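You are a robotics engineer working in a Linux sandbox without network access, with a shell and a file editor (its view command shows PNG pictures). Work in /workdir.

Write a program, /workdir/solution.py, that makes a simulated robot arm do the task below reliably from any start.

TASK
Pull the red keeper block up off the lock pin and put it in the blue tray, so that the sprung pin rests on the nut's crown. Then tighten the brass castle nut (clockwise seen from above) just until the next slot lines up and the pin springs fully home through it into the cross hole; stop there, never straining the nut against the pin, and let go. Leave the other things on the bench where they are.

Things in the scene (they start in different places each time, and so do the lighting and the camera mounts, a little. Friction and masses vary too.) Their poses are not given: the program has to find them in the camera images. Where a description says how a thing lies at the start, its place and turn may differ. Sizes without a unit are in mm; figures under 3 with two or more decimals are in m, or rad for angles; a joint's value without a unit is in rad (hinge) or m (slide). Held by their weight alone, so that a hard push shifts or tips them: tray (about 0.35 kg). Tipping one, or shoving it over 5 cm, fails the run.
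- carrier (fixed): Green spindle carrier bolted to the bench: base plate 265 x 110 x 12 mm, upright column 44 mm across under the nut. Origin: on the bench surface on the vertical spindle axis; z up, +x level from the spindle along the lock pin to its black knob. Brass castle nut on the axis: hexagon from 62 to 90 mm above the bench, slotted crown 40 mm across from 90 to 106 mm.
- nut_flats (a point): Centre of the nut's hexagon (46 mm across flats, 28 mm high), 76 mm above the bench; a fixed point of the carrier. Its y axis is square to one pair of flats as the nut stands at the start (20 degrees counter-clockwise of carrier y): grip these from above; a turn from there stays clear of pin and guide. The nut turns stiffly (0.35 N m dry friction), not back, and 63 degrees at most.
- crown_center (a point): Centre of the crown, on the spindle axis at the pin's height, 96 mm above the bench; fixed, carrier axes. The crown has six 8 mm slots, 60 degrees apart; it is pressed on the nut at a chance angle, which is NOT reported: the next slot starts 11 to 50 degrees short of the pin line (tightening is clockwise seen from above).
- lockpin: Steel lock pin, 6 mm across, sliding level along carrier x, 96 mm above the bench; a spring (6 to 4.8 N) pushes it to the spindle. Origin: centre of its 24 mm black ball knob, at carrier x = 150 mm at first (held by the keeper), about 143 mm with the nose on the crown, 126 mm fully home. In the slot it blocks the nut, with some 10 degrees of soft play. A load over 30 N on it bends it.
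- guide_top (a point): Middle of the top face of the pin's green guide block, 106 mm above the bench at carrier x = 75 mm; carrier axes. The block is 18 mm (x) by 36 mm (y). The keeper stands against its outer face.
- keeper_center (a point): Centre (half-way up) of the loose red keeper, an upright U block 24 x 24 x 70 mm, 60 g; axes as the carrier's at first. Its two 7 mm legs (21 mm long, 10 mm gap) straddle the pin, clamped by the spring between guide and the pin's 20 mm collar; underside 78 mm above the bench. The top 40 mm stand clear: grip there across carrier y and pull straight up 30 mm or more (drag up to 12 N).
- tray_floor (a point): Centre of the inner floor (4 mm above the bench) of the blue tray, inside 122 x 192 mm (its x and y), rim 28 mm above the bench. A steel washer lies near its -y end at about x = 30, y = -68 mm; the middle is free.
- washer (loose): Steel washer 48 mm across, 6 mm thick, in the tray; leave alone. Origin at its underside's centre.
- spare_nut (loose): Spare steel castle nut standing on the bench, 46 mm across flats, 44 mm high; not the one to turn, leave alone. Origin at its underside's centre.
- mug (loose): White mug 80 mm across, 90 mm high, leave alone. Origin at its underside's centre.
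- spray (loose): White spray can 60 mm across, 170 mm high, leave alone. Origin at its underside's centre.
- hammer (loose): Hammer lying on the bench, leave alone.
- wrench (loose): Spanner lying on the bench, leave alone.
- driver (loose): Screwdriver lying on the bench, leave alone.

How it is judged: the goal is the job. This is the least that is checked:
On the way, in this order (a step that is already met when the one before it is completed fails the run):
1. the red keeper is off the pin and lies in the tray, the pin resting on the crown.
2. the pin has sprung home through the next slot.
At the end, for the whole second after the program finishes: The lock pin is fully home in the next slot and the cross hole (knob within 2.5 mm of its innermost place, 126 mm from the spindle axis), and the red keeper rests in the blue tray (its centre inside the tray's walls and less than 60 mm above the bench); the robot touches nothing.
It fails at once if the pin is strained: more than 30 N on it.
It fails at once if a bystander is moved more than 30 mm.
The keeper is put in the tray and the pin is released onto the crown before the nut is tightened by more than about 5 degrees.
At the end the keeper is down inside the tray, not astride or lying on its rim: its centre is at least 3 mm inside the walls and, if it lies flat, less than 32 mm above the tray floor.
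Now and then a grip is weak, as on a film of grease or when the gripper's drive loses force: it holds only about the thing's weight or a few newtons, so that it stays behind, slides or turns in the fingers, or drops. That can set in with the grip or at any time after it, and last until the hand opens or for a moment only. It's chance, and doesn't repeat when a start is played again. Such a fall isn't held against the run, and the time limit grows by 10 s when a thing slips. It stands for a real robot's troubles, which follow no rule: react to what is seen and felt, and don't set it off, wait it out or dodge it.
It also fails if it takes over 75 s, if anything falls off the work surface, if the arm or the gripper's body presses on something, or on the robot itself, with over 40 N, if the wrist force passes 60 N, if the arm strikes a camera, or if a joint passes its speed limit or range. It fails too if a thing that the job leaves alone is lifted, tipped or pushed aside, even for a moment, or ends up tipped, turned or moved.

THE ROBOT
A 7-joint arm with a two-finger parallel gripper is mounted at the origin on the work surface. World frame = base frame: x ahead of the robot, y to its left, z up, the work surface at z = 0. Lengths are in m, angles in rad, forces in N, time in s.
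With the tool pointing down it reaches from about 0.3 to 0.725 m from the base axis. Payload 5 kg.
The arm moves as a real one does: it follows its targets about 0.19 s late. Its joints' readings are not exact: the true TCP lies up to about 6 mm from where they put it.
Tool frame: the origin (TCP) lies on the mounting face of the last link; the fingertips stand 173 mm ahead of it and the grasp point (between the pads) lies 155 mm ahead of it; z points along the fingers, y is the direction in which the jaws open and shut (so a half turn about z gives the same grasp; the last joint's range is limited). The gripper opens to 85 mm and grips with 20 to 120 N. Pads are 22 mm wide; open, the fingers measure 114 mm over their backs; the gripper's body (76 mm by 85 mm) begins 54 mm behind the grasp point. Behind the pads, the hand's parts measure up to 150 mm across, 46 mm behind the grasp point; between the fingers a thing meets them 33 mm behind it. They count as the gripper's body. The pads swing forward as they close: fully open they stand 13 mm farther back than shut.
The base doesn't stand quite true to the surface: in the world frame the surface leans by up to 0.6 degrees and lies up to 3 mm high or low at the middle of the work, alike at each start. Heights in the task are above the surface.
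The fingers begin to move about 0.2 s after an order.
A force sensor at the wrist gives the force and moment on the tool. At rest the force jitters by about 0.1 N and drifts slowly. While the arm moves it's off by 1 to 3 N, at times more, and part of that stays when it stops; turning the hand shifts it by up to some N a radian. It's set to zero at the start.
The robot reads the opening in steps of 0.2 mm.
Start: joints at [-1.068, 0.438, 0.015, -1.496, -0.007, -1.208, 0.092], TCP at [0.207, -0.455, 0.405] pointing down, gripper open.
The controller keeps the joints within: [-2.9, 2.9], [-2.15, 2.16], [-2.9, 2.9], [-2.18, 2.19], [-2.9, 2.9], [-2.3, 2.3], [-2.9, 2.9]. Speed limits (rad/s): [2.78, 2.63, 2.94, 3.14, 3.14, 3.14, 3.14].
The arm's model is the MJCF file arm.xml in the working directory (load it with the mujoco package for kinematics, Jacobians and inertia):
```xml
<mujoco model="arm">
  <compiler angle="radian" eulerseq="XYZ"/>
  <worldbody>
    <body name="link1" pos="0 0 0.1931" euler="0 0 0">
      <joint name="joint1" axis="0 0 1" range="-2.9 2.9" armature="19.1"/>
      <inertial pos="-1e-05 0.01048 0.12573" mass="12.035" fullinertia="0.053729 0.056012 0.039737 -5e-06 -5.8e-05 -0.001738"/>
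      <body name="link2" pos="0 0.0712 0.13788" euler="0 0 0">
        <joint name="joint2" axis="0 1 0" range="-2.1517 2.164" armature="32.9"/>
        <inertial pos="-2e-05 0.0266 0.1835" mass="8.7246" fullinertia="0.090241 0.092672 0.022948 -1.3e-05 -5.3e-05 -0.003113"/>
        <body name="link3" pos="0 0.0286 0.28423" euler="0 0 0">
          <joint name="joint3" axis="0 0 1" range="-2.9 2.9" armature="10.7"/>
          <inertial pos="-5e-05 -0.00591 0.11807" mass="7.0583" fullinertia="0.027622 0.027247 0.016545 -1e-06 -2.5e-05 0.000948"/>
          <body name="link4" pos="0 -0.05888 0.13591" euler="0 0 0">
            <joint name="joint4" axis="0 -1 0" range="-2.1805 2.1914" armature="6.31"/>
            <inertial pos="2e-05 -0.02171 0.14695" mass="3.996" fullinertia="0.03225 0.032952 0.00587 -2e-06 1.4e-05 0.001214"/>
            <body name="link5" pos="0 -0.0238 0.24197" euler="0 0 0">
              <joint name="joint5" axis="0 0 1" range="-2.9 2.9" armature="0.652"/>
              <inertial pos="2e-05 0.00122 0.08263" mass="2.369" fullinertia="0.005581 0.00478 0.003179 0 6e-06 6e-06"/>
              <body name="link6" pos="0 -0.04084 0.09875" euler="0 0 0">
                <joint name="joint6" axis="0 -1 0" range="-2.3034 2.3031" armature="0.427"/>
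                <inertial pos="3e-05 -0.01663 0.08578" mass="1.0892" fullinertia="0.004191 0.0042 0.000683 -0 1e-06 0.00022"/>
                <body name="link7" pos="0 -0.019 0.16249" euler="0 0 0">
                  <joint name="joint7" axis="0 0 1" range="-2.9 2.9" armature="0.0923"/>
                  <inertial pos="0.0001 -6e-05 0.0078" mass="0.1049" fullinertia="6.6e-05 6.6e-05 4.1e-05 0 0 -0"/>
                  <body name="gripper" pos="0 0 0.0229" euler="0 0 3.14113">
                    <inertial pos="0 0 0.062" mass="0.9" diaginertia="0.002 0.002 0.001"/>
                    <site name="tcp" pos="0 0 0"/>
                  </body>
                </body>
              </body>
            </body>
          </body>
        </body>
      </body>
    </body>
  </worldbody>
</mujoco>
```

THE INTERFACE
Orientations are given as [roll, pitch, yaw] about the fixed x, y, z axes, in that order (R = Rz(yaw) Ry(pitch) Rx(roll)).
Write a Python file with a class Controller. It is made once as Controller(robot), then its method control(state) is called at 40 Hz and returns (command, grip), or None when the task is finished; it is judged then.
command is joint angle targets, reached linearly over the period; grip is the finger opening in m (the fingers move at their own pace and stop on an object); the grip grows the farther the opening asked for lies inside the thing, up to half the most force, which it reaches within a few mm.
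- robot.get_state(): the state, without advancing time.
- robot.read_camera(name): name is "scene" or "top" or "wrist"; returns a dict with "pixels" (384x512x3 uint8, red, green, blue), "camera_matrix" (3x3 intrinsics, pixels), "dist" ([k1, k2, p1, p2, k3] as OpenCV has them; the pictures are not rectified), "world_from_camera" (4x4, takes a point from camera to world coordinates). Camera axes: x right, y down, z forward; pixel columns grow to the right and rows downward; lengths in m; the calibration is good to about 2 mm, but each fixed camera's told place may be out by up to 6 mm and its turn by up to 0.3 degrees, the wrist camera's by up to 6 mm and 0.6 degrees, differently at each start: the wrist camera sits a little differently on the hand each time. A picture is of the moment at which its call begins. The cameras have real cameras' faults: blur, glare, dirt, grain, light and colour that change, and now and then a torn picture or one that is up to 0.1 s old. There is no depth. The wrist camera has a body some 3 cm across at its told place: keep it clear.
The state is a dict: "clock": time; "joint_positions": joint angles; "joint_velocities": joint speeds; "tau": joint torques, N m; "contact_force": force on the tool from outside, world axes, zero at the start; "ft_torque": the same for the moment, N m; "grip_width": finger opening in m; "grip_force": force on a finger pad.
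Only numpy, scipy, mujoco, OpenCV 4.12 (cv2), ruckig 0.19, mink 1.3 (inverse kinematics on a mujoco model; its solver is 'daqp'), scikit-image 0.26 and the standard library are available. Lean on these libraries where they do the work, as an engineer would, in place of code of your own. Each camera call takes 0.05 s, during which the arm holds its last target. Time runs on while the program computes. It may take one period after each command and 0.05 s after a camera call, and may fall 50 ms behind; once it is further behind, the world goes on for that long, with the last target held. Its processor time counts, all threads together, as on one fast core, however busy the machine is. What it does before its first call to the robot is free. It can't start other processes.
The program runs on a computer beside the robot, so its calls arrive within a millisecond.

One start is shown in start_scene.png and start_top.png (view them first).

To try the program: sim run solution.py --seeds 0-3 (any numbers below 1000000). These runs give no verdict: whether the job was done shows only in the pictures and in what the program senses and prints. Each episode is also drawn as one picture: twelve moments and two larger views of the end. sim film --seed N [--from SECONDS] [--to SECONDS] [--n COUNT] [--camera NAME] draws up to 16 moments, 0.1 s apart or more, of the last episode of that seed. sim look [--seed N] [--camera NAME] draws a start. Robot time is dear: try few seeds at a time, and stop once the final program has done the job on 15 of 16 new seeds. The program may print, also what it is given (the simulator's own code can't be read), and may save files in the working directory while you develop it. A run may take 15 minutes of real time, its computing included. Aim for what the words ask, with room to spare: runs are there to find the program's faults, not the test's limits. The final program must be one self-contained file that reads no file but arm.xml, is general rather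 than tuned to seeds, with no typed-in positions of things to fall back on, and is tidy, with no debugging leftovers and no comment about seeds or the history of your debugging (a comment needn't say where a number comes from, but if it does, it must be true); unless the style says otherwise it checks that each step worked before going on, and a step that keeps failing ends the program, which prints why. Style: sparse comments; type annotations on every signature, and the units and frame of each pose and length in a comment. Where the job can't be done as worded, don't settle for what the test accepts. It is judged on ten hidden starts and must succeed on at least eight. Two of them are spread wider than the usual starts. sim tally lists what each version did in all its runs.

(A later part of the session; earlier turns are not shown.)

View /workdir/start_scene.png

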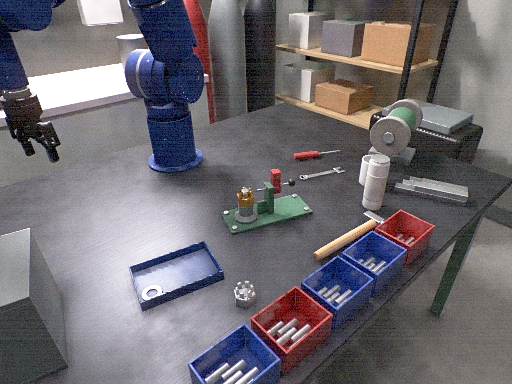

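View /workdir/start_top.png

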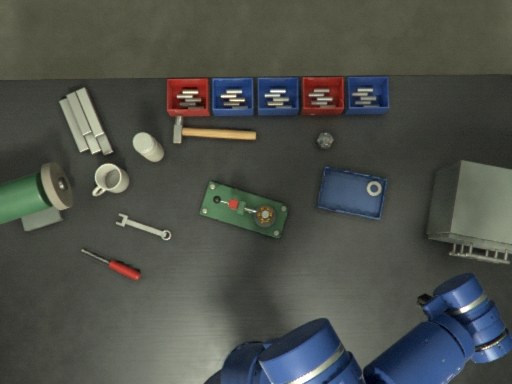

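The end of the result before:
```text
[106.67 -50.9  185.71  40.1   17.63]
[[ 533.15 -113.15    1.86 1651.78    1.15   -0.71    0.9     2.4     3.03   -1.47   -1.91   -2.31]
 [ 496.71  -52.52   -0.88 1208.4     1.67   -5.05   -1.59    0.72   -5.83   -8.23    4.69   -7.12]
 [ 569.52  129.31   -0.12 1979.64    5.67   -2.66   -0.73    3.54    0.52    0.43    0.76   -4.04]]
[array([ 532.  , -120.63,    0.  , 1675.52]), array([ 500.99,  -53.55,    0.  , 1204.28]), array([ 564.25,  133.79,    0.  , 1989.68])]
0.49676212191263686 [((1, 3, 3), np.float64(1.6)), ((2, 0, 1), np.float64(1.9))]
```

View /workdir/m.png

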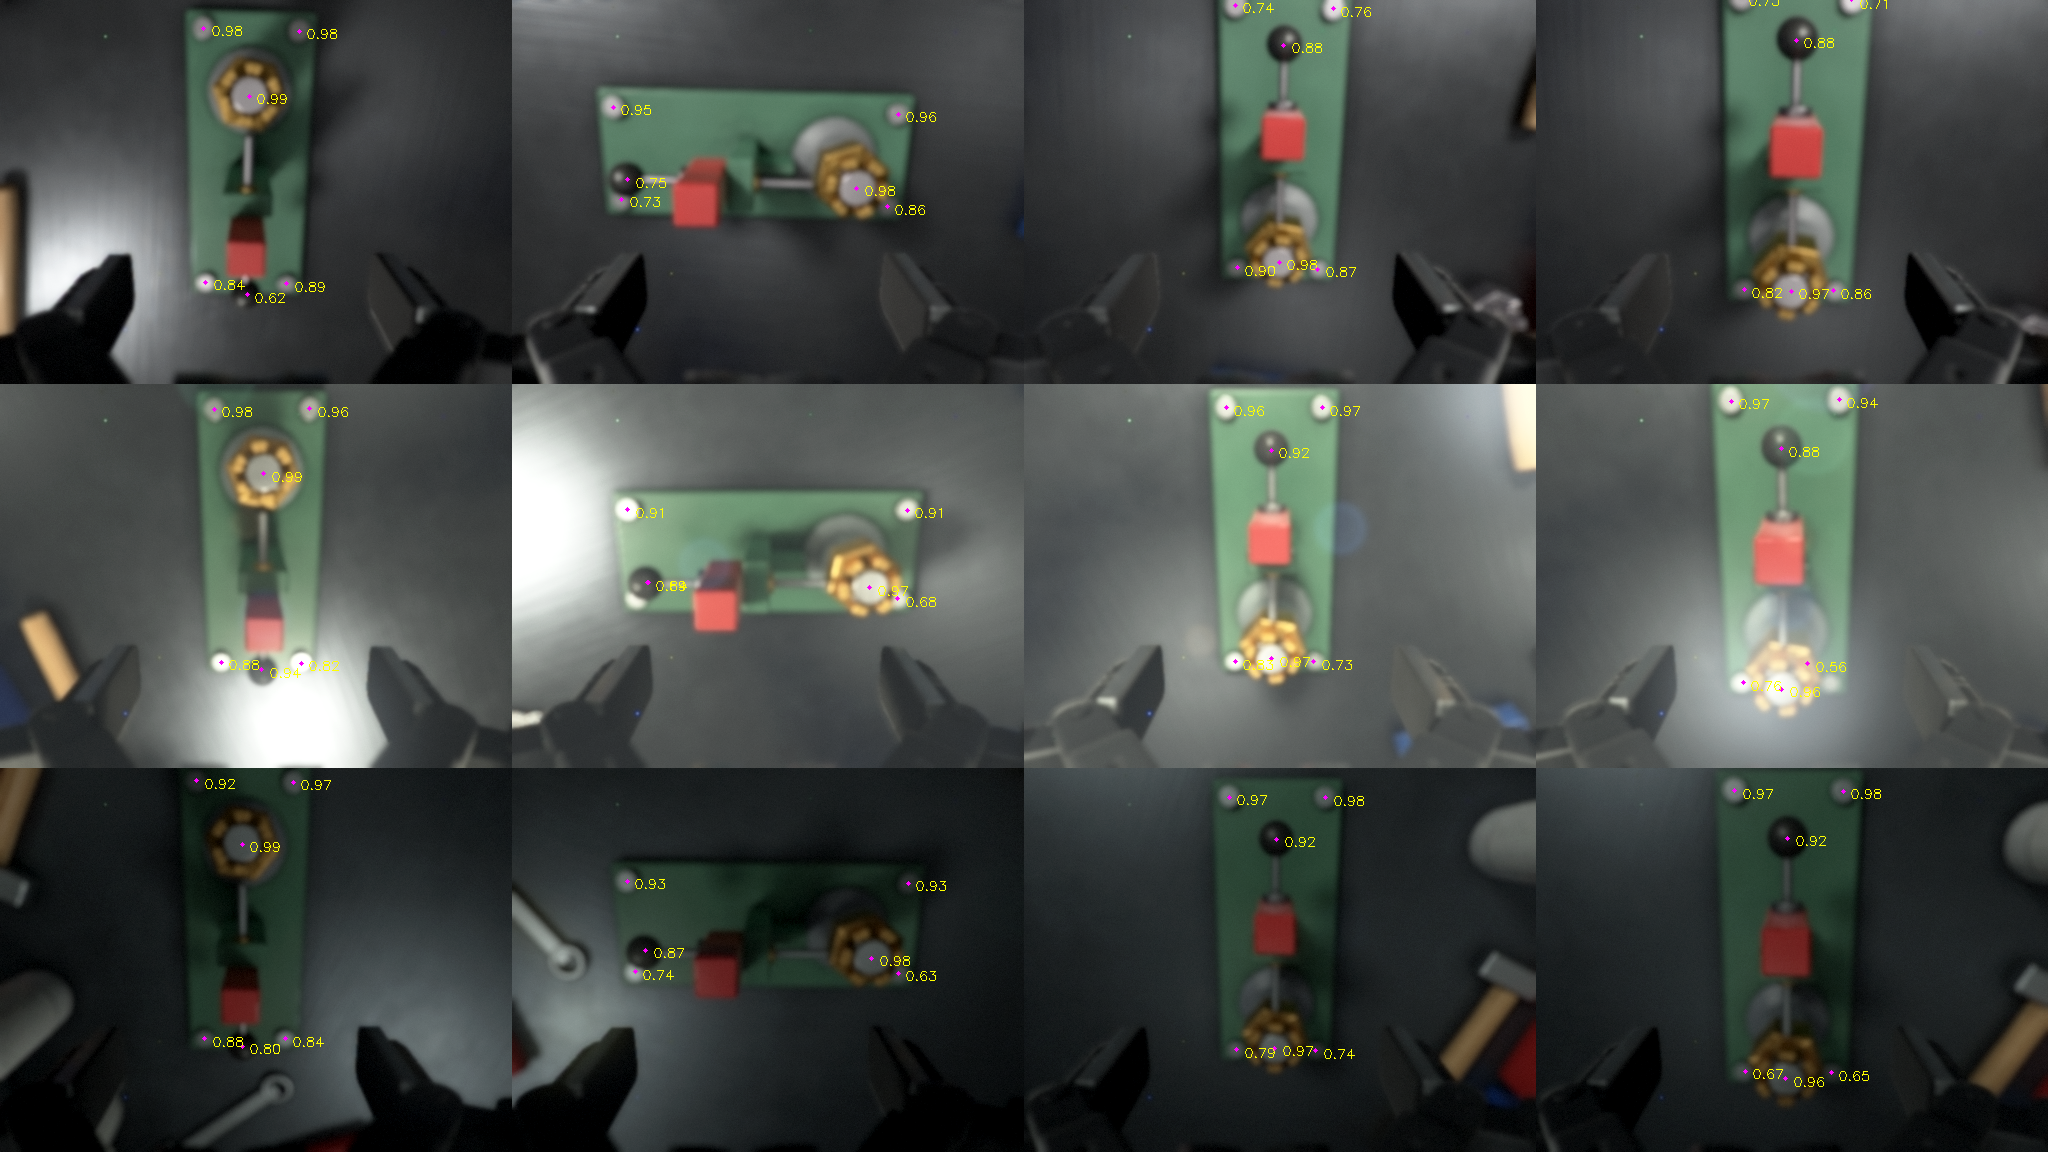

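```bash
cd /workdir; cat > solution.py <<'E'
"""Move the keeper from the lock pin to the tray, then turn the castle nut until the pin is home.

Lengths are in m, angles in rad, forces in N, moments in N m and times in s.
A *frame* is a 4x4 transform into the world (the robot's base frame).
A *pose* is the TCP's [x, y, z, roll, pitch, yaw] in the world, roll counted from pointing down.
"""
from __future__ import annotations

from collections.abc import Callable, Generator
from dataclasses import dataclass, replace
from itertools import product
from typing import Any

import cv2
import mink
import mujoco
import numpy as np
import ruckig
from numpy.typing import ArrayLike
from scipy.optimize import least_squares
from scipy.spatial.transform import Rotation

Array = np.ndarray
Steps = Generator[None, None, Any]  # a routine that yields once per control period

PERIOD = 0.025
DEG = np.pi / 180
ATTEMPTS = 4

# Carrier frame, m and rad.
PLATE_SIZE = (0.265, 0.110)
PLATE_CENTRE = np.array([0.0675, 0.0, 0.012])
BOLT_HEADS = np.array([[x, y, 0.0175] for x in (-0.0507, 0.1857) for y in (-0.04, 0.04)])
CROWN_TOP = np.array([0.0, 0.0, 0.106])
KEEPER_SEAT = np.array([0.096, 0.0, 0.113])
PIN_HEIGHT = 0.096
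KNOB_HELD, KNOB_ON_CROWN, KNOB_HOME = 0.150, 0.143, 0.126
FLATS_AT_START = 20 * DEG
SLOT_PITCH = 60 * DEG

# Sizes in each thing's own frame, m. The tray's x is taken along its length.
SPINDLE_RADIUS, KNOB_RADIUS, BOLT_RADIUS = 0.012, 0.012, 0.009
NUT_WIDTH = 0.046
KEEPER_HALF = np.array([0.012, 0.012, 0.035])
KEEPER_CORNERS = np.array(list(product((-1, 1), repeat=3))) * KEEPER_HALF
TRAY_SIZE = (0.198, 0.128)
TRAY_INNER_HALF = np.array([0.096, 0.061])
TRAY_FLOOR, TRAY_RIM = 0.004, 0.028

# Tool frame, m.
FINGERTIP = 0.171  # along z, fingers part open
OPEN, OPEN_FOR_KEEPER, OPEN_FOR_NUT = 0.085, 0.046, 0.070

# TCP heights in the world, m.
TRANSIT_HEIGHT, SURVEY_HEIGHT, SEARCH_HEIGHT = 0.355, 0.40, 0.48

TURN_SPEED = 12 * DEG  # rad/s
TORQUE_LIMIT = 0.62


class StepFailed(Exception):
    """A step of the job did not work, and trying again did not help."""


# ---------------------------------------------------------------- geometry

def make_frame(origin: ArrayLike, rpy: ArrayLike) -> Array:
    frame = np.eye(4)
    frame[:3, :3] = Rotation.from_euler("xyz", rpy).as_matrix()
    frame[:3, 3] = origin
    return frame


def tool_frame(pose: Array) -> Array:
    return make_frame(pose[:3], pose[3:] + [np.pi, 0, 0])


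def to_world(frame: Array, points: ArrayLike) -> Array:
    return np.asarray(points) @ frame[:3, :3].T + frame[:3, 3]


def to_local(frame: Array, points: ArrayLike) -> Array:
    return (np.asarray(points) - frame[:3, 3]) @ frame[:3, :3]


def bearing(vector: Array) -> float:
    return float(np.arctan2(vector[1], vector[0]))


def wrap(angle: float, centre: float, period: float) -> float:
    return centre + (angle - centre + period / 2) % period - period / 2


def level_grid(xs: Array, ys: Array, z: float) -> Array:
    x, y = np.meshgrid(xs, ys)
    return np.stack([x, y, np.full_like(x, z)], axis=-1)


def pointing_down(point: Array, height: float, yaw: float) -> Array:
    """Pose with the TCP over a world point, at a world height (m)."""
    return np.array([point[0], point[1], height, 0.0, 0.0, yaw])


def within_reach(pose: Array) -> Array:
    """The pose, drawn in towards the base if the elbow would have to straighten."""
    arm_length, level_height = 0.745, 0.146  # m: shoulder to wrist; TCP height with the two level
    reach = np.sqrt(arm_length**2 - (pose[2] - level_height) ** 2)
    return np.r_[pose[:2] * min(1.0, reach / np.hypot(*pose[:2])), pose[2:]]


def handy_yaw(yaw: float, point: Array, preferred: float) -> float:
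    """The yaw or its half turn: near the preferred one, with the last joint well in range."""
    return wrap(yaw, np.clip(preferred, bearing(point) - 1.1, bearing(point) + 1.1), np.pi)


# ---------------------------------------------------------------- vision

@dataclass
class View:
    pixels: Array  # RGB, float32
    matrix: Array
    dist: Array
    frame: Array  # world from camera, m

    def project(self, points: Array) -> Array:
        """Pixels of world points (m)."""
        local = to_local(self.frame, points).reshape(-1, 3)
        pixels, _ = cv2.projectPoints(local, np.zeros(3), np.zeros(3), self.matrix, self.dist)
        return pixels.reshape(*points.shape[:-1], 2)

    def sample(self, grid: Array) -> Array:
        """Colours at a 2-D grid of world points (m)."""
        return cv2.remap(self.pixels, self.project(grid).astype(np.float32), None,
                         cv2.INTER_LINEAR, borderMode=cv2.BORDER_REPLICATE)

    def locate(self, pixels: Array, height: float) -> Array:
        """World points (m) at which the pixels' rays meet a world height (m)."""
        flat = cv2.undistortPoints(pixels.reshape(-1, 1, 2).astype(float), self.matrix, self.dist)
        rays = np.c_[flat[:, 0], np.ones(len(flat))] @ self.frame[:3, :3].T
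        points = self.frame[:3, 3] + rays * (height - self.frame[2, 3]) / rays[:, 2:]
        return points.reshape(*pixels.shape[:-1], 3)

    def contains(self, pixels: Array, margin: float) -> bool:
        size = np.array(self.pixels.shape[1::-1])
        return bool(np.all((pixels >= margin) & (pixels < size - margin)))

    def remounted(self, mount: Array) -> View:
        return replace(self, frame=self.frame @ mount)


def greenness(rgb: Array) -> Array:
    return (rgb[..., 1] - np.maximum(rgb[..., 0], rgb[..., 2])) / (rgb.max(axis=-1) + 20)


def blueness(rgb: Array) -> Array:
    return (rgb[..., 2] - np.maximum(rgb[..., 0], rgb[..., 1])) / (rgb.max(axis=-1) + 20)


def redness(rgb: Array) -> Array:
    """High for red, but not for brass or wood."""
    return (rgb[..., 0] - rgb[..., 1] - abs(rgb[..., 1] - rgb[..., 2])) / (rgb.max(axis=-1) + 20)


def steel_on_brass(rgb: Array) -> Array:
    return rgb[..., 2] - 0.5 * rgb[..., 0]


def steel_on_green(rgb: Array) -> Array:
    return (rgb[..., 0] + rgb[..., 2] - 2 * rgb[..., 1]) / (rgb[..., 1] + 20)


def black_on_green(rgb: Array) -> Array:
    return 0.7 * rgb[..., 0] - rgb[..., 1]


def find_rectangle(view: View, name: str, size: tuple[float, float], height: float,
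                   colour: Callable[[Array], Array], ramp: tuple[float, float]) -> Array:
    """Frame on the bench under a level coloured rectangle (size, height in m), x along it."""
    cell, surround = 0.003, 0.02  # m
    workspace = level_grid(np.arange(0.2, 0.9, cell), np.arange(-0.65, 0.65, cell), height)
    smooth = replace(view, pixels=cv2.GaussianBlur(view.pixels, (0, 0), 0.7))
    mask = np.interp(colour(smooth.sample(workspace)), ramp, (0, 1)).astype(np.float32)
    count = int((np.hypot(*size) / 2 + 1.5 * surround) / cell)
    span = np.arange(-count, count + 1) * cell
    best_score, best = 0.25, None
    for yaw in np.arange(0, 180, 3) * DEG:
        local = to_local(make_frame([0, 0, 0], [0, 0, yaw]), level_grid(span, span, 0.0))
        beyond = (abs(local[..., :2]) - np.array(size) / 2).max(axis=-1)
        inside, around = beyond <= 0, (beyond > 0) & (beyond < surround)
        kernel = inside / inside.sum() - around / around.sum()
        _, score, _, (column, row) = cv2.minMaxLoc(
            cv2.filter2D(mask, -1, kernel.astype(np.float32), borderType=cv2.BORDER_CONSTANT))
        if score > best_score:
            best_score, best = score, make_frame([*workspace[row, column, :2], 0], [0, 0, yaw])
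    if best is None:
        raise StepFailed(f"the {name} is not to be seen from above")
    return best


def find_disc(view: View, guess: Array, radius: float, search: float,
              contrast: Callable[[Array], Array]) -> Array | None:
    """Pixel of the centre of a disc near a world point; radius and search range in m."""
    cell, ring = 0.0005, 0.005  # m
    half, slack = round((radius + ring) / cell), round(search / cell)
    span = np.arange(-half - slack, half + slack + 1) * cell
    offsets = level_grid(span, span, 0.0)
    distance = np.linalg.norm(offsets[slack:-slack, slack:-slack], axis=-1)
    scores = cv2.matchTemplate(contrast(view.sample(guess + offsets)),
                               np.tanh((radius - distance) / 0.0015).astype(np.float32),
                               cv2.TM_CCOEFF_NORMED,
                               mask=(distance < radius + ring).astype(np.float32))
    _, score, _, (column, row) = cv2.minMaxLoc(np.where(abs(scores) <= 1, scores, 0))
    pixel = view.project(guess + offsets[row + half, column + half])
    return pixel if score > 0.75 and view.contains(pixel, 11) else None


def rough_carrier(top: View) -> Array:
    """Carrier frame from the top camera; the brass nut tells the plate's ends apart."""
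    plate = find_rectangle(top, "carrier", PLATE_SIZE, PLATE_CENTRE[2], greenness, (0.0, 0.12))
    span = np.linspace(-0.025, 0.025, 17)

    def brass(carrier: Array) -> float:
        rgb = top.sample(to_world(carrier, level_grid(span, span, PIN_HEIGHT)))
        return float(np.mean(rgb[..., :2].min(axis=-1) - rgb[..., 2]))

    return max((plate @ make_frame([-PLATE_CENTRE[0] * np.cos(yaw), 0, 0], [0, 0, yaw])
                for yaw in (0, np.pi)), key=brass)


def fit_carrier(views: list[View], rough: Array) -> tuple[Array, Array] | None:
    """Carrier frame and the wrist camera's mounting error (told from true camera, m).

    The views are taken at different yaws of the hand, which tells the two apart.
    """
    landmarks = [(CROWN_TOP, SPINDLE_RADIUS, steel_on_brass, 2.0),
                 (np.array([KNOB_HELD, 0, PIN_HEIGHT]), KNOB_RADIUS, black_on_green, 1.0)]
    landmarks += [(bolt, BOLT_RADIUS, steel_on_green, 1.0) for bolt in BOLT_HEADS]
    spread = np.array([0.05, 0.05, 0.006, 0.01, 0.01, 0.2] + [0.005] * 3 + [0.01] * 3)  # m, rad

    def frames(x: Array) -> tuple[Array, Array]:
        return rough @ make_frame(x[:3], x[3:6]), make_frame(x[6:9], x[9:])

    def residuals(x: Array, sightings: list[tuple[View, Array, Array, float]]) -> Array:
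        carrier, mount = frames(x)
        return np.concatenate(
            [x / spread] + [weight * (view.remounted(mount).project(to_world(carrier, point)) - pixel)
                            for view, point, pixel, weight in sightings])

    x = np.zeros(12)
    for search in (0.025, 0.006):
        carrier, mount = frames(x)
        seen = []
        for view, (point, radius, contrast, weight) in product(views, landmarks):
            pixel = find_disc(view.remounted(mount), to_world(carrier, point), radius, search, contrast)
            if pixel is not None:
                seen.append((view, point, pixel, weight))
        for loss in ("soft_l1", "cauchy"):
            x = least_squares(residuals, x, loss=loss, f_scale=1.5, x_scale=spread, args=(seen,)).x
    agreeing = np.sum(np.linalg.norm(residuals(x, seen)[12:].reshape(-1, 2), axis=1) < 2.5)
    return frames(x) if agreeing >= 9 else None


def find_spindle(view: View, carrier: Array) -> Array | None:
    """The carrier frame, shifted level so that its axis meets the spindle in this view."""
    guess = to_world(carrier, CROWN_TOP)
    pixel = find_disc(view, guess, SPINDLE_RADIUS, 0.005, steel_on_brass)
    if pixel is None:
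        return None
    return make_frame(view.locate(pixel, guess[2]) - guess, [0, 0, 0]) @ carrier


def slot_angle(view: View, carrier: Array) -> float | None:
    """Angle of the crown's slots, counter-clockwise from the pin line, modulo their pitch."""
    centred = find_spindle(view, carrier)
    if centred is None:
        return None
    angle, radius = np.meshgrid(np.arange(0, 360, 2) * DEG, np.linspace(0.0145, 0.018, 6))
    ring = CROWN_TOP + np.stack([radius * np.cos(angle), radius * np.sin(angle), 0 * angle], axis=-1)
    brightness = view.sample(to_world(centred, ring))[..., :2].mean(axis=(0, 2))
    wave = -np.mean(brightness * np.exp(6j * angle[0]))
    return float(np.angle(wave)) / 6 if abs(wave) > 0.25 * brightness.std() else None


def knob_place(view: View, carrier: Array) -> float | None:
    """Carrier x (m) of the pin's knob."""
    centred = find_spindle(view, carrier)
    frame = carrier if centred is None else centred
    guess = to_world(frame, [(KNOB_HELD + KNOB_HOME) / 2, 0, PIN_HEIGHT])
    pixel = find_disc(view, guess, KNOB_RADIUS, 0.018, black_on_green)
    if pixel is None:
        return None
    x, y, _ = to_local(frame, view.locate(pixel, guess[2]))
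    return float(x) if abs(y) < 0.004 else None


def red_outlines(view: View) -> list[Array]:
    """Convex outlines (pixels) of the red things wholly in view, largest first."""
    mask = (redness(cv2.GaussianBlur(view.pixels, (0, 0), 1.0)) > 0.22).astype(np.uint8)
    mask = cv2.morphologyEx(mask, cv2.MORPH_OPEN, np.ones((5, 5), np.uint8))
    mask = cv2.morphologyEx(mask, cv2.MORPH_CLOSE, np.ones((13, 13), np.uint8))
    contours, _ = cv2.findContours(mask, cv2.RETR_EXTERNAL, cv2.CHAIN_APPROX_SIMPLE)
    hulls = sorted((cv2.convexHull(c)[:, 0] for c in contours), key=cv2.contourArea, reverse=True)
    return [hull for hull in hulls if cv2.contourArea(hull) > 200 and view.contains(hull, 2)]


def outline_centre(outline: Array) -> Array:
    return np.array(cv2.minAreaRect(outline)[0])


def fit_keeper(sightings: list[tuple[View, Array]], guess: Array) -> Array:
    """Keeper frame (z along its length) that fits its outlines, from a world point (m) near it."""
    angles = np.arange(0, 360, 15) * DEG
    directions = np.array([np.cos(angles), np.sin(angles)])

    def residuals(x: Array, start: Array) -> Array:
        corners, blur = to_world(start @ make_frame(x[:3], x[3:6]), KEEPER_CORNERS), x[6]
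        return np.concatenate(
            [[blur - 1]] + [(view.project(corners) @ directions).max(axis=0) + blur
                            - (outline @ directions).max(axis=0) for view, outline in sightings])

    starts = [make_frame(guess, [0, pitch * DEG, yaw * DEG])
              for pitch, yaw in ((0, 0), (0, 45), (90, 0), (90, 45), (90, 90), (90, 135))]
    fits = [least_squares(residuals, np.zeros(7), loss="soft_l1", args=(start,), max_nfev=30,
                          x_scale=[0.01] * 3 + [0.3] * 3 + [2]) for start in starts]
    best = int(np.argmin([fit.cost for fit in fits]))
    return starts[best] @ make_frame(fits[best].x[:3], fits[best].x[3:6])


# ---------------------------------------------------------------- grasp planning

def is_upright(keeper: Array) -> bool:
    return abs(keeper[2, 2]) > 0.85


def rests_in_tray(keeper: Array, tray: Array) -> bool:
    centre = to_local(tray, keeper[:3, 3])
    corners = to_local(tray, to_world(keeper, KEEPER_CORNERS))
    on_floor = centre[2] < TRAY_FLOOR + KEEPER_HALF[2 if is_upright(keeper) else 0] + 0.007
    return bool(np.all(abs(corners[:, :2]) < TRAY_INNER_HALF)
                or on_floor and np.all(abs(centre[:2]) < TRAY_INNER_HALF - 0.003))


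def obstacle_points(carrier: Array, tray: Array) -> Array:
    """World points (m) filling the carrier's parts and the tray's walls."""
    boxes = [(carrier, (-0.065, -0.055, 0.008), (0.200, 0.055, 0.008)),  # plate
             (carrier, (-0.024, -0.024, 0.012), (0.024, 0.024, 0.106)),  # column and nut
             (carrier, (0.066, -0.018, 0.012), (0.084, 0.018, 0.106)),  # guide
             (carrier, (0.020, -0.010, 0.086), (0.155, 0.010, 0.108))]  # pin
    x, y = TRAY_INNER_HALF
    for side in (-1, 1):
        boxes += [(tray, (-x, side * y, 0), (x, side * y, TRAY_RIM)),
                  (tray, (side * x, -y, 0), (side * x, y, TRAY_RIM))]
    return np.concatenate([
        to_world(frame, list(product(*(np.linspace(a, b, int((b - a) / 0.005) + 1)
                                       for a, b in zip(low, high)))))
        for frame, low, high in boxes])


def hand_clearance(pose: Array, obstacles: Array) -> float:
    """Least distance (m) from world points to the hand, opened for the keeper."""
    boxes = [((0, 0.030, 0.151), (0.011, 0.007, 0.020)),  # centre and half size, tool frame, m
             ((0, 0.035, 0.121), (0.018, 0.020, 0.012)),
             ((0, 0, 0.085), (0.020, 0.070, 0.026)),
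             ((0, 0, 0.0), (0.040, 0.045, 0.101)),
             ((0.069, 0, 0.0), (0.025, 0.025, 0.055))]
    local = to_local(tool_frame(pose), obstacles)
    local[:, 1] = abs(local[:, 1])
    return min(float((abs(local - centre) - half).max(axis=1).min()) for centre, half in boxes)


def plan_loose_grasp(keeper: Array, obstacles: Array, yaw_now: float) -> Array:
    """Pose that grips a fallen keeper, leaning only as far as is needed to clear the obstacles."""
    centre, axis = keeper[:3, 3], keeper[:3, 2]
    if is_upright(keeper):
        tips = [centre + [0, 0, 0.008]]
        yaws = bearing(keeper[:, 0]) + np.arange(4) * np.pi / 2
    else:
        tips = [centre + along * axis - [0, 0, 0.006] for along in (0, -0.012, 0.012, -0.024, 0.024)]
        yaws = bearing(axis) + np.arange(2) * np.pi
    best_merit, best = -np.inf, None
    for tip, yaw, roll, pitch in product(tips, yaws, (0, -0.25, 0.25, -0.5, 0.5),
                                         (0, -0.3, 0.3, -0.6, 0.6)):
        pose = np.r_[tip, roll, pitch, wrap(yaw, bearing(centre), 2 * np.pi)]
        pose[:3] = to_world(tool_frame(pose), [0, 0, -FINGERTIP])
        pose[2] += 0.02 * abs(np.sin(roll))
        if abs(pose[5] - bearing(centre)) > 2.6:
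            continue
        clearance = hand_clearance(pose, obstacles)
        merit = (min(clearance, 0.012) - 0.015 * abs(roll) - 0.006 * abs(pitch)
                 - 0.15 * np.linalg.norm(tip - centre) - 0.0003 * abs(pose[5] - yaw_now))
        if clearance > 0 and merit > best_merit:
            best_merit, best = merit, pose
    if best is None:
        raise StepFailed("the keeper has fallen where the hand cannot get at it")
    return best


# ---------------------------------------------------------------- motion

class Arm:
    """Holds the commanded pose and finger opening (m), and the routines that move them."""

    def __init__(self, robot: Any) -> None:
        model = mujoco.MjModel.from_xml_path("arm.xml")
        self.tcp_task = mink.FrameTask("tcp", "site", position_cost=1.0, orientation_cost=1.0)
        self.elbow_task = mink.PostureTask(model, cost=np.array([0, 0, 0.01, 0, 0, 0, 0]))
        self.elbow_task.set_target(np.zeros(7))
        self.limits = [mink.ConfigurationLimit(model),
                       mink.VelocityLimit(model, {f"joint{i}": 2.2 for i in range(1, 8)})]
        self.state = robot.get_state()
        self.joints = mink.Configuration(model, np.array(self.state["joint_positions"]))
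        tcp = self.joints.get_transform_frame_to_world("tcp", "site").as_matrix()
        self.pose = pointing_down(tcp[:3, 3], tcp[2, 3], bearing(tcp[:, 0]))
        self.opening = OPEN
        self.wrench = np.zeros(6)  # smoothed force and moment, world axes
        self.wrench_zero = np.zeros(6)

    def sense(self, state: dict[str, Any]) -> None:
        self.state = state
        self.wrench += 0.5 * (np.r_[state["contact_force"], state["ft_torque"]] - self.wrench)

    def command(self) -> tuple[Array, float]:
        self.tcp_task.set_target(mink.SE3.from_matrix(tool_frame(self.pose)))
        for _ in range(2):
            velocity = mink.solve_ik(self.joints, [self.tcp_task, self.elbow_task], PERIOD / 2,
                                     "daqp", damping=1e-4, limits=self.limits)
            self.joints.integrate_inplace(velocity, PERIOD / 2)
        return self.joints.q.copy(), self.opening

    @property
    def load(self) -> Array:
        """Force and moment on the tool since the last tare, world axes."""
        return self.wrench - self.wrench_zero

    def tare(self) -> None:
        self.wrench_zero = self.wrench.copy()

    def holds(self, width: float, tolerance: float) -> bool:
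        return abs(self.state["grip_width"] - width) < tolerance

    def give_way(self) -> None:
        """Drift level, for one period, with any sideways force."""
        force = self.load[:2] - np.clip(self.load[:2], -1.0, 1.0)
        self.pose[:2] += np.clip(0.0002 * force, -0.005, 0.005) * PERIOD

    def wait(self, duration: float) -> Steps:
        for _ in range(round(duration / PERIOD)):
            yield

    def move(self, goal: Array, speed: float = 0.35,
             until: Callable[[], bool] | None = None) -> Steps:
        """Go straight to a pose at up to `speed` (m/s). True if `until` cut the move short."""
        planner, plan, step = ruckig.Ruckig(6, PERIOD), ruckig.InputParameter(6), ruckig.OutputParameter(6)
        plan.current_position, plan.target_position = list(self.pose.round(6)), list(goal.round(6))
        plan.max_velocity = [speed] * 3 + [0.8, 0.8, 1.6]
        plan.max_acceleration = [0.8] * 3 + [2.0, 2.0, 4.0]
        plan.max_jerk = [5.0] * 3 + [20.0] * 3
        plan.synchronization = ruckig.Synchronization.Phase
        stopped, result = False, ruckig.Result.Working
        while result == ruckig.Result.Working:
            if not stopped and until is not None and until():
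                stopped = True
                plan.control_interface = ruckig.ControlInterface.Velocity
            result = planner.update(plan, step)
            step.pass_to_input(plan)
            self.pose = np.array(step.new_position)
            yield
        return stopped

    def travel(self, goal: Array, until: Callable[[], bool] | None = None) -> Steps:
        """Go to a pose over the top of everything on the bench. True if `until` cut it short."""
        for pose in (self.pose, goal):
            raised = np.r_[pose[:2], max(pose[2], TRANSIT_HEIGHT), pose[3:]]
            if (yield from self.move(within_reach(raised), until=until)):
                return True
        return (yield from self.move(within_reach(goal), until=until))

    def feel_towards(self, goal: Array, speed: float) -> Steps:
        """Advance to a pose, easing off again on contact. Returns the distance left (m)."""
        yield from self.wait(0.3)
        self.tare()
        start = self.pose.copy()
        count = max(1, round(np.linalg.norm(goal[:3] - start[:3]) / (speed * PERIOD)))
        lag = 10  # periods: a little more than the arm trails its targets by
        for step in range(1, count + lag):
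            touched = self.load[2] > 5.0
            self.pose = start + (goal - start) * np.clip((step - lag * touched) / count, 0, 1)
            yield
            if touched:
                yield from self.wait(0.2)
                break
        return float(np.linalg.norm(goal[:3] - self.pose[:3]))

    def grip(self, width: float) -> Steps:
        """Close gently on a thing of this width (m), centring on it. True if it is held."""
        self.tare()
        for opening in np.r_[np.linspace(width + 0.008, width - 0.012, 28), [width - 0.012] * 12]:
            self.opening = float(opening)
            self.give_way()
            yield
        return self.holds(width, 0.006)

    def release(self, opening: float) -> Steps:
        for step in np.linspace(self.state["grip_width"], opening, 10):
            self.opening = float(step)
            yield
        yield from self.wait(0.3)


def backed_off(pose: Array, distance: float) -> Array:
    """The pose moved back along the fingers by a distance (m)."""
    return np.r_[to_world(tool_frame(pose), [0, 0, -distance]), pose[3:]]


# ---------------------------------------------------------------- the job

class Controller:
    def __init__(self, robot: Any) -> None:
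        cv2.setNumThreads(1)
        self.robot = robot
        self.arm = Arm(robot)
        self.mount = np.eye(4)  # told from true wrist camera, m
        self.carrier = np.eye(4)  # frames, set by the survey
        self.tray = np.eye(4)
        self.overview = self.picture("top")
        camera = self.picture("wrist", 1).frame[:3, 3]
        self.camera_ahead = to_local(tool_frame(self.arm.pose), camera)[0]  # tool x, m
        self.job = self.run()

    def control(self, state: dict[str, Any]) -> tuple[Array, float] | None:
        self.arm.sense(state)
        try:
            next(self.job)
        except StopIteration:
            return None
        return self.arm.command()

    def run(self) -> Steps:
        try:
            yield from self.survey()
            yield from self.stow_keeper()
            yield from self.lock_nut()
        except StepFailed as failure:
            print(f"Stopped: {failure}.")

    @property
    def carrier_yaw(self) -> float:
        return bearing(self.carrier[:, 0])

    def picture(self, camera: str, count: int = 3) -> View:
        """The median of a few shots, against grain and torn pictures."""
        shots = [self.robot.read_camera(camera) for _ in range(count)]
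        pixels = np.sort([shot["pixels"] for shot in shots], axis=0)[count // 2]
        view = View(pixels.astype(np.float32), *(np.array(shots[-1][key], float) for key in
                                                 ("camera_matrix", "dist", "world_from_camera")))
        return view.remounted(self.mount) if camera == "wrist" else view

    def camera_over(self, point: Array, height: float, yaw: float) -> Array:
        """Pose with the wrist camera over a world point and the TCP at a world height (m)."""
        ahead = self.camera_ahead * np.array([np.cos(yaw), np.sin(yaw)])
        return pointing_down(point[:2] - ahead, height, yaw)

    def look_from(self, pose: Array) -> Steps:
        yield from self.arm.travel(pose)
        yield from self.arm.wait(0.4)
        return self.picture("wrist")

    def survey(self) -> Steps:
        rough = rough_carrier(self.overview)
        self.tray = find_rectangle(self.overview, "tray", TRAY_SIZE, 0.02, blueness, (0.06, 0.2))
        middle = to_world(rough, PLATE_CENTRE)
        first = handy_yaw(bearing(rough[:, 0]), middle, self.arm.pose[5])
        yaws = first + np.sign(bearing(middle) - first) * np.array([0, 0.5, 1]) * np.pi
        yaws = np.clip(yaws, bearing(middle) - 2.6, bearing(middle) + 2.6)
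        for height in (SURVEY_HEIGHT, SURVEY_HEIGHT + 0.04, SURVEY_HEIGHT - 0.03):
            views = []
            for yaw in yaws:
                views.append((yield from self.look_from(pointing_down(middle, height, yaw))))
            fit = fit_carrier(views, rough)
            if fit is not None:
                self.carrier, self.mount = fit
                # The top camera misplaces the tray by about as much as the carrier.
                self.tray[:3, 3] += to_world(self.carrier, PLATE_CENTRE) - middle
                return
            yaws = yaws[::-1]
        raise StepFailed("the wrist camera cannot make out the carrier")

    # ------------------------------------------------------------ keeper

    def stow_keeper(self) -> Steps:
        keeper = self.carrier @ make_frame(KEEPER_SEAT, [0, 0, 0])
        for _ in range(ATTEMPTS):
            grasp = self.plan_grasp(keeper)
            if (yield from self.pick_keeper(grasp)):
                yield from self.place_keeper(np.linalg.inv(tool_frame(grasp)) @ keeper)
            last_held = to_world(tool_frame(self.arm.pose), [0, 0, FINGERTIP])
            yield from self.arm.release(OPEN_FOR_KEEPER)
            if np.any(self.arm.pose[3:5]):
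                yield from self.arm.move(backed_off(self.arm.pose, 0.08))
            keeper = yield from self.find_keeper(last_held)
            if rests_in_tray(keeper, self.tray):
                return
            print("The keeper is not in the tray yet.")
        raise StepFailed("the keeper could not be brought into the tray")

    def plan_grasp(self, keeper: Array) -> Array:
        offset = to_local(self.carrier, keeper[:3, 3]) - KEEPER_SEAT
        if is_upright(keeper) and np.hypot(*offset[:2]) < 0.012 and offset[2] > -0.02:
            tips = to_world(self.carrier, KEEPER_SEAT + [0, 0, 0.004 + max(offset[2], 0)])
            return pointing_down(tips, tips[2] + FINGERTIP,
                                 handy_yaw(self.carrier_yaw, tips, self.arm.pose[5]))
        return plan_loose_grasp(keeper, obstacle_points(self.carrier, self.tray), self.arm.pose[5])

    def keeper_lost(self) -> bool:
        return self.arm.state["grip_width"] < 2 * KEEPER_HALF[1] - 0.006

    def pick_keeper(self, grasp: Array) -> Steps:
        """Grip the keeper at a pose and draw it clear. True if it came along."""
        arm = self.arm
        arm.opening = OPEN_FOR_KEEPER
        clear = backed_off(grasp, np.clip(TRANSIT_HEIGHT - grasp[2], 0.065, 0.12))
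        yield from arm.travel(clear)
        yield from arm.move(backed_off(grasp, 0.04))
        if (yield from arm.feel_towards(grasp, 0.04)) > 0.012:
            return False
        if not (yield from arm.grip(2 * KEEPER_HALF[1])):
            return False
        for speed in np.r_[np.linspace(0, 0.04, 12), [0.04] * 24]:
            if np.linalg.norm(arm.load[:3]) > 22.0:
                return False
            arm.pose = backed_off(arm.pose, speed * PERIOD)
            arm.give_way()
            yield
        yield from arm.move(clear)
        return not self.keeper_lost()

    def place_keeper(self, in_hand: Array) -> Steps:
        """Set the keeper down on the tray's floor; `in_hand` is tool from keeper (m)."""
        arm, middle = self.arm, self.tray[:3, 3]
        distance = np.hypot(*middle[:2])
        spot = middle[:2] * (1 - np.clip(distance - 0.68, 0, 0.03) / distance)  # world, m
        down = pointing_down(spot, 0.0, handy_yaw(bearing(self.tray[:, 0]), spot, arm.pose[5]))
        corners = to_world(tool_frame(down) @ in_hand, KEEPER_CORNERS)
        down[:2] += spot - corners[:, :2].mean(axis=0)
        down[2] = middle[2] + TRAY_FLOOR - corners[:, 2].min()
        # The slow part starts high enough for a keeper that has slid down in the fingers.
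        if not (yield from arm.travel(backed_off(down, 0.04), until=self.keeper_lost)):
            yield from arm.feel_towards(backed_off(down, -0.01), 0.025)

    def keeper_outline(self, view: View, near: Array, radius: float) -> Array | None:
        """Outline of the red thing within `radius` (m) of a world point that is no bystander."""
        span = np.linspace(-0.012, 0.012, 7)
        for outline in red_outlines(view):
            point = view.locate(outline_centre(outline), 0.025)
            on_carrier = np.all(abs(to_local(self.carrier, point) - PLATE_CENTRE)[:2]
                                < np.array(PLATE_SIZE) / 2)
            before = redness(self.overview.sample(point + level_grid(span, span, 0.0)))
            bystander = np.mean(before > 0.2) > 0.15 and not on_carrier
            extent = np.ptp(view.locate(outline, 0.08), axis=0).max()
            if not bystander and extent < 0.11 and np.hypot(*(point - near)[:2]) < radius:
                return outline
        return None

    def find_keeper(self, last_held: Array) -> Steps:
        """The keeper's frame, searching outwards from a world point (m)."""
        plate = to_world(self.carrier, PLATE_CENTRE)
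        yaw = self.arm.pose[5]
        stations = [(last_held, TRANSIT_HEIGHT), (last_held, SEARCH_HEIGHT),
                    (0.8 * plate, SEARCH_HEIGHT), (1.2 * plate, SEARCH_HEIGHT),
                    (self.tray[:3, 3], SEARCH_HEIGHT)]
        for station, height in stations:
            yaw = handy_yaw(yaw, station, yaw)
            view = yield from self.look_from(self.camera_over(station, height, yaw))
            self.arm.opening = OPEN
            outline = self.keeper_outline(view, station, 0.3)
            if outline is None:
                continue
            point = view.locate(outline_centre(outline), 0.04)
            sightings = [(view, outline)]
            for side in (1, -1):
                aside = point + side * 0.08 * self.carrier[:3, 1]
                view = yield from self.look_from(self.camera_over(aside, TRANSIT_HEIGHT, yaw))
                outline = self.keeper_outline(view, point, 0.1)
                if outline is not None:
                    sightings.append((view, outline))
                places = [seen.frame[:2, 3] for seen, _ in sightings]
                if np.hypot(*np.ptp(places, axis=0)) > 0.05:
                    return fit_keeper(sightings, point)
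        raise StepFailed("the keeper is nowhere to be seen")

    # ------------------------------------------------------------ nut

    def measure(self, name: str, gauge: Callable[[View, Array], float | None], x: float) -> Steps:
        """Read a gauge with the camera over carrier `x` (m), shifting it if the picture is poor."""
        for shift in ((0, 0), (-0.01, 0.025), (-0.01, -0.025), (-0.03, 0)):
            point = to_world(self.carrier, [x + shift[0], shift[1], 0])
            yaw = handy_yaw(self.carrier_yaw, point, self.carrier_yaw)
            view = yield from self.look_from(self.camera_over(point, TRANSIT_HEIGHT, yaw))
            value = gauge(view, self.carrier)
            if value is not None:
                return value
        raise StepFailed(f"the wrist camera cannot make out the {name}")

    def lock_nut(self) -> Steps:
        first_slot = yield from self.measure("slots", slot_angle, 0.0)
        slot = first_slot = first_slot % SLOT_PITCH
        knob = yield from self.measure("knob", knob_place, 0.11)
        if abs(knob - KNOB_ON_CROWN) > 0.004:
            raise StepFailed(f"the pin does not rest on the crown (knob at {knob * 1000:.1f} mm)")
        for _ in range(ATTEMPTS):
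            yield from self.turn_nut(FLATS_AT_START - (first_slot - slot), slot)
            knob = yield from self.measure("knob", knob_place, 0.11)
            if abs(knob - KNOB_HOME) < 0.0025:
                print(f"Done: keeper in the tray, pin home (knob at {knob * 1000:.1f} mm).")
                return
            print("The pin is not home yet.")
            slot = yield from self.measure("slots", slot_angle, 0.0)
            slot = wrap(slot, first_slot / 2, SLOT_PITCH)
            if slot < -3 * DEG:
                raise StepFailed("the slot has reached the pin, but the pin does not spring home")
        raise StepFailed("the nut could not be turned to the next slot")

    def turn_nut(self, flats: float, slot: float) -> Steps:
        """Grip the flats and bring the slot to the pin line; both angles in the carrier frame."""
        arm = self.arm
        tips = to_world(self.carrier, [0, 0, 0.067])
        yaw = handy_yaw(self.carrier_yaw + flats, tips, self.carrier_yaw)
        grasp = pointing_down(tips, tips[2] + FINGERTIP, yaw)
        arm.opening = OPEN_FOR_NUT
        yield from arm.travel(backed_off(grasp, 0.045))
        if (yield from arm.feel_towards(grasp, 0.04)) < 0.008 and (yield from arm.grip(NUT_WIDTH)):
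            yield from self.tighten(slot)
        yield from arm.release(OPEN_FOR_NUT)

    def tighten(self, slot: float) -> Steps:
        yield
E
cat > tail.py <<'E'

import pickle, time as _t
np.set_printoptions(precision=4,suppress=True,linewidth=170)
_C=Controller
class Controller(_C):
    def __init__(s,robot):
        s.L=dict(pics=[],st=[],ev=[]);super().__init__(robot)
    def picture(s,c,count=3):
        v=super().picture(c,count);s.L['pics'].append((s.arm.state['clock'],c,count,v.pixels.astype('uint8'),v.matrix,v.dist,v.frame,s.arm.pose.copy()));return v
    def control(s,st):
        r=super().control(st)
        s.L['st'].append(np.r_[st['clock'],s.arm.pose,s.arm.load,st['grip_width'],st['grip_force'],s.arm.opening,st['joint_positions']])
        if r is None:
            s.L.update(carrier=s.carrier,tray=s.tray,mount=s.mount);f=f'data/r_{_t.time():.2f}.pkl';pickle.dump(s.L,open(f,'wb'));print(f)
        return r
def _wrap(n,show):
    f=getattr(Controller,n)
    def g(s,*a):
        t=s.arm.state['clock'];r=yield from f(s,*a);s.L['ev'].append((n,t,s.arm.state['clock']))
        A=np.array([x for x in s.L['st'] if x[0]>=t] or [np.zeros(20)])
        print(f"{t:.1f}-{s.arm.state['clock']:.1f} {n} F{np.linalg.norm(A[:,7:10],axis=1).max():.0f} T{A[:,12].max():.2f}",show(s,a,r));return r
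    setattr(Controller,n,g)
#EXTRA
_wrap('survey',lambda s,a,r:(s.carrier[:3,3],round(s.carrier_yaw/DEG,1),s.tray[:2,3]))
_wrap('pick_keeper',lambda s,a,r:(r,a[0][3:5]))
_wrap('place_keeper',lambda s,a,r:'LOST' if s.keeper_lost() else round(s.arm.pose[2],4))
_wrap('find_keeper',lambda s,a,r:(to_local(s.tray,r[:3,3]),to_local(s.carrier,r[:3,3]),round(float(r[2,2]),2)))
_wrap('measure',lambda s,a,r:(a[0],round(r/DEG%60 if a[0]=='slots' else r*1e3,1)))
_wrap('tighten',lambda s,a,r:'')
E
cat > x_turn.py <<'E'
def _tight(s,slot):
    arm=s.arm;y0=arm.pose[5];s.picture('wrist',1)
    while y0-arm.pose[5]<slot+14*DEG:
        for _ in range(10):
            if arm.load[5]>0.6: 
                arm.pose[5]+=2*DEG;yield from arm.wait(.3);s.picture('wrist',1);return
            arm.pose[5]-=.2*DEG;arm.give_way();yield
        if y0-arm.pose[5]>slot-10*DEG:
            yield from arm.wait(.3);s.picture('wrist',1)
Controller.tighten=_tight
E
cat > mk.sh <<'E'
python - "$@" <<'P'
import sys
open('dev.py','w').write(open('solution.py').read()+open('tail.py').read().replace('#EXTRA',''.join(open(f).read() for f in sys.argv[1:])))
P
E
sh mk.sh x_turn.py; sim run dev.py --seeds 2-3
```

```text
seed 2: ran (43.95 s, 1.07 s of it while the program computed)
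  peaks (forces smoothed over 0.04 s; joint_speed as a share of its limit): {'wrist_N': 54.63, 'joint_speed': 0.5}
  printed:
    0.2-7.6 survey F3 T0.02 (array([ 0.4961, -0.0521, -0.0001]), 68.9, array([ 0.6254, -0.3432]))
    7.6-13.4 pick_keeper F9 T0.11 (True, array([0., 0.]))
    13.4-18.2 place_keeper F55 T0.02 0.218
    18.8-22.4 find_keeper F2 T0.01 (array([0.0151, 0.0227, 0.0531]), array([-0.2188, -0.1989,  0.0536]), -0.99)
    22.4-24.4 measure F2 T0.01 ('slots', 39.5)
    24.4-25.9 measure F1 T0.00 ('knob', 144.0)
    30.4-39.6 tighten F50 T0.72 
    40.2-42.5 measure F2 T0.00 ('knob', 125.8)
    Done: keeper in the tray, pin home (knob at 125.8 mm).
    data/r_1799215884.91.pkl
seed 3: ran (31.05 s, 1.07 s of it while the program computed)
  peaks (forces smoothed over 0.04 s; joint_speed as a share of its limit): {'wrist_N': 56.38, 'joint_speed': 0.5}
  printed:
    0.2-7.5 survey F3 T0.02 (array([ 0.5332, -0.1131,  0.002 ]), 94.5, array([ 0.5368, -0.4058]))
    7.5-13.3 pick_keeper F11 T0.01 (True, array([0., 0.]))
    13.3-18.1 place_keeper F57 T0.01 0.2191
    18.7-22.3 find_keeper F2 T0.01 (array([-0.0007, -0.0024,  0.0554]), array([-0.293 ,  0.0169,  0.0554]), 0.99)
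    22.3-24.5 measure F2 T0.01 ('slots', 21.3)
    Stopped: the wrist camera cannot make out the knob.
    data/r_1799215851.63.pkl
seed 2 drawn, picture: /workdir/pics/film_6_2.png
seed 3 drawn, picture: /workdir/pics/film_6_3.png
2 run
```

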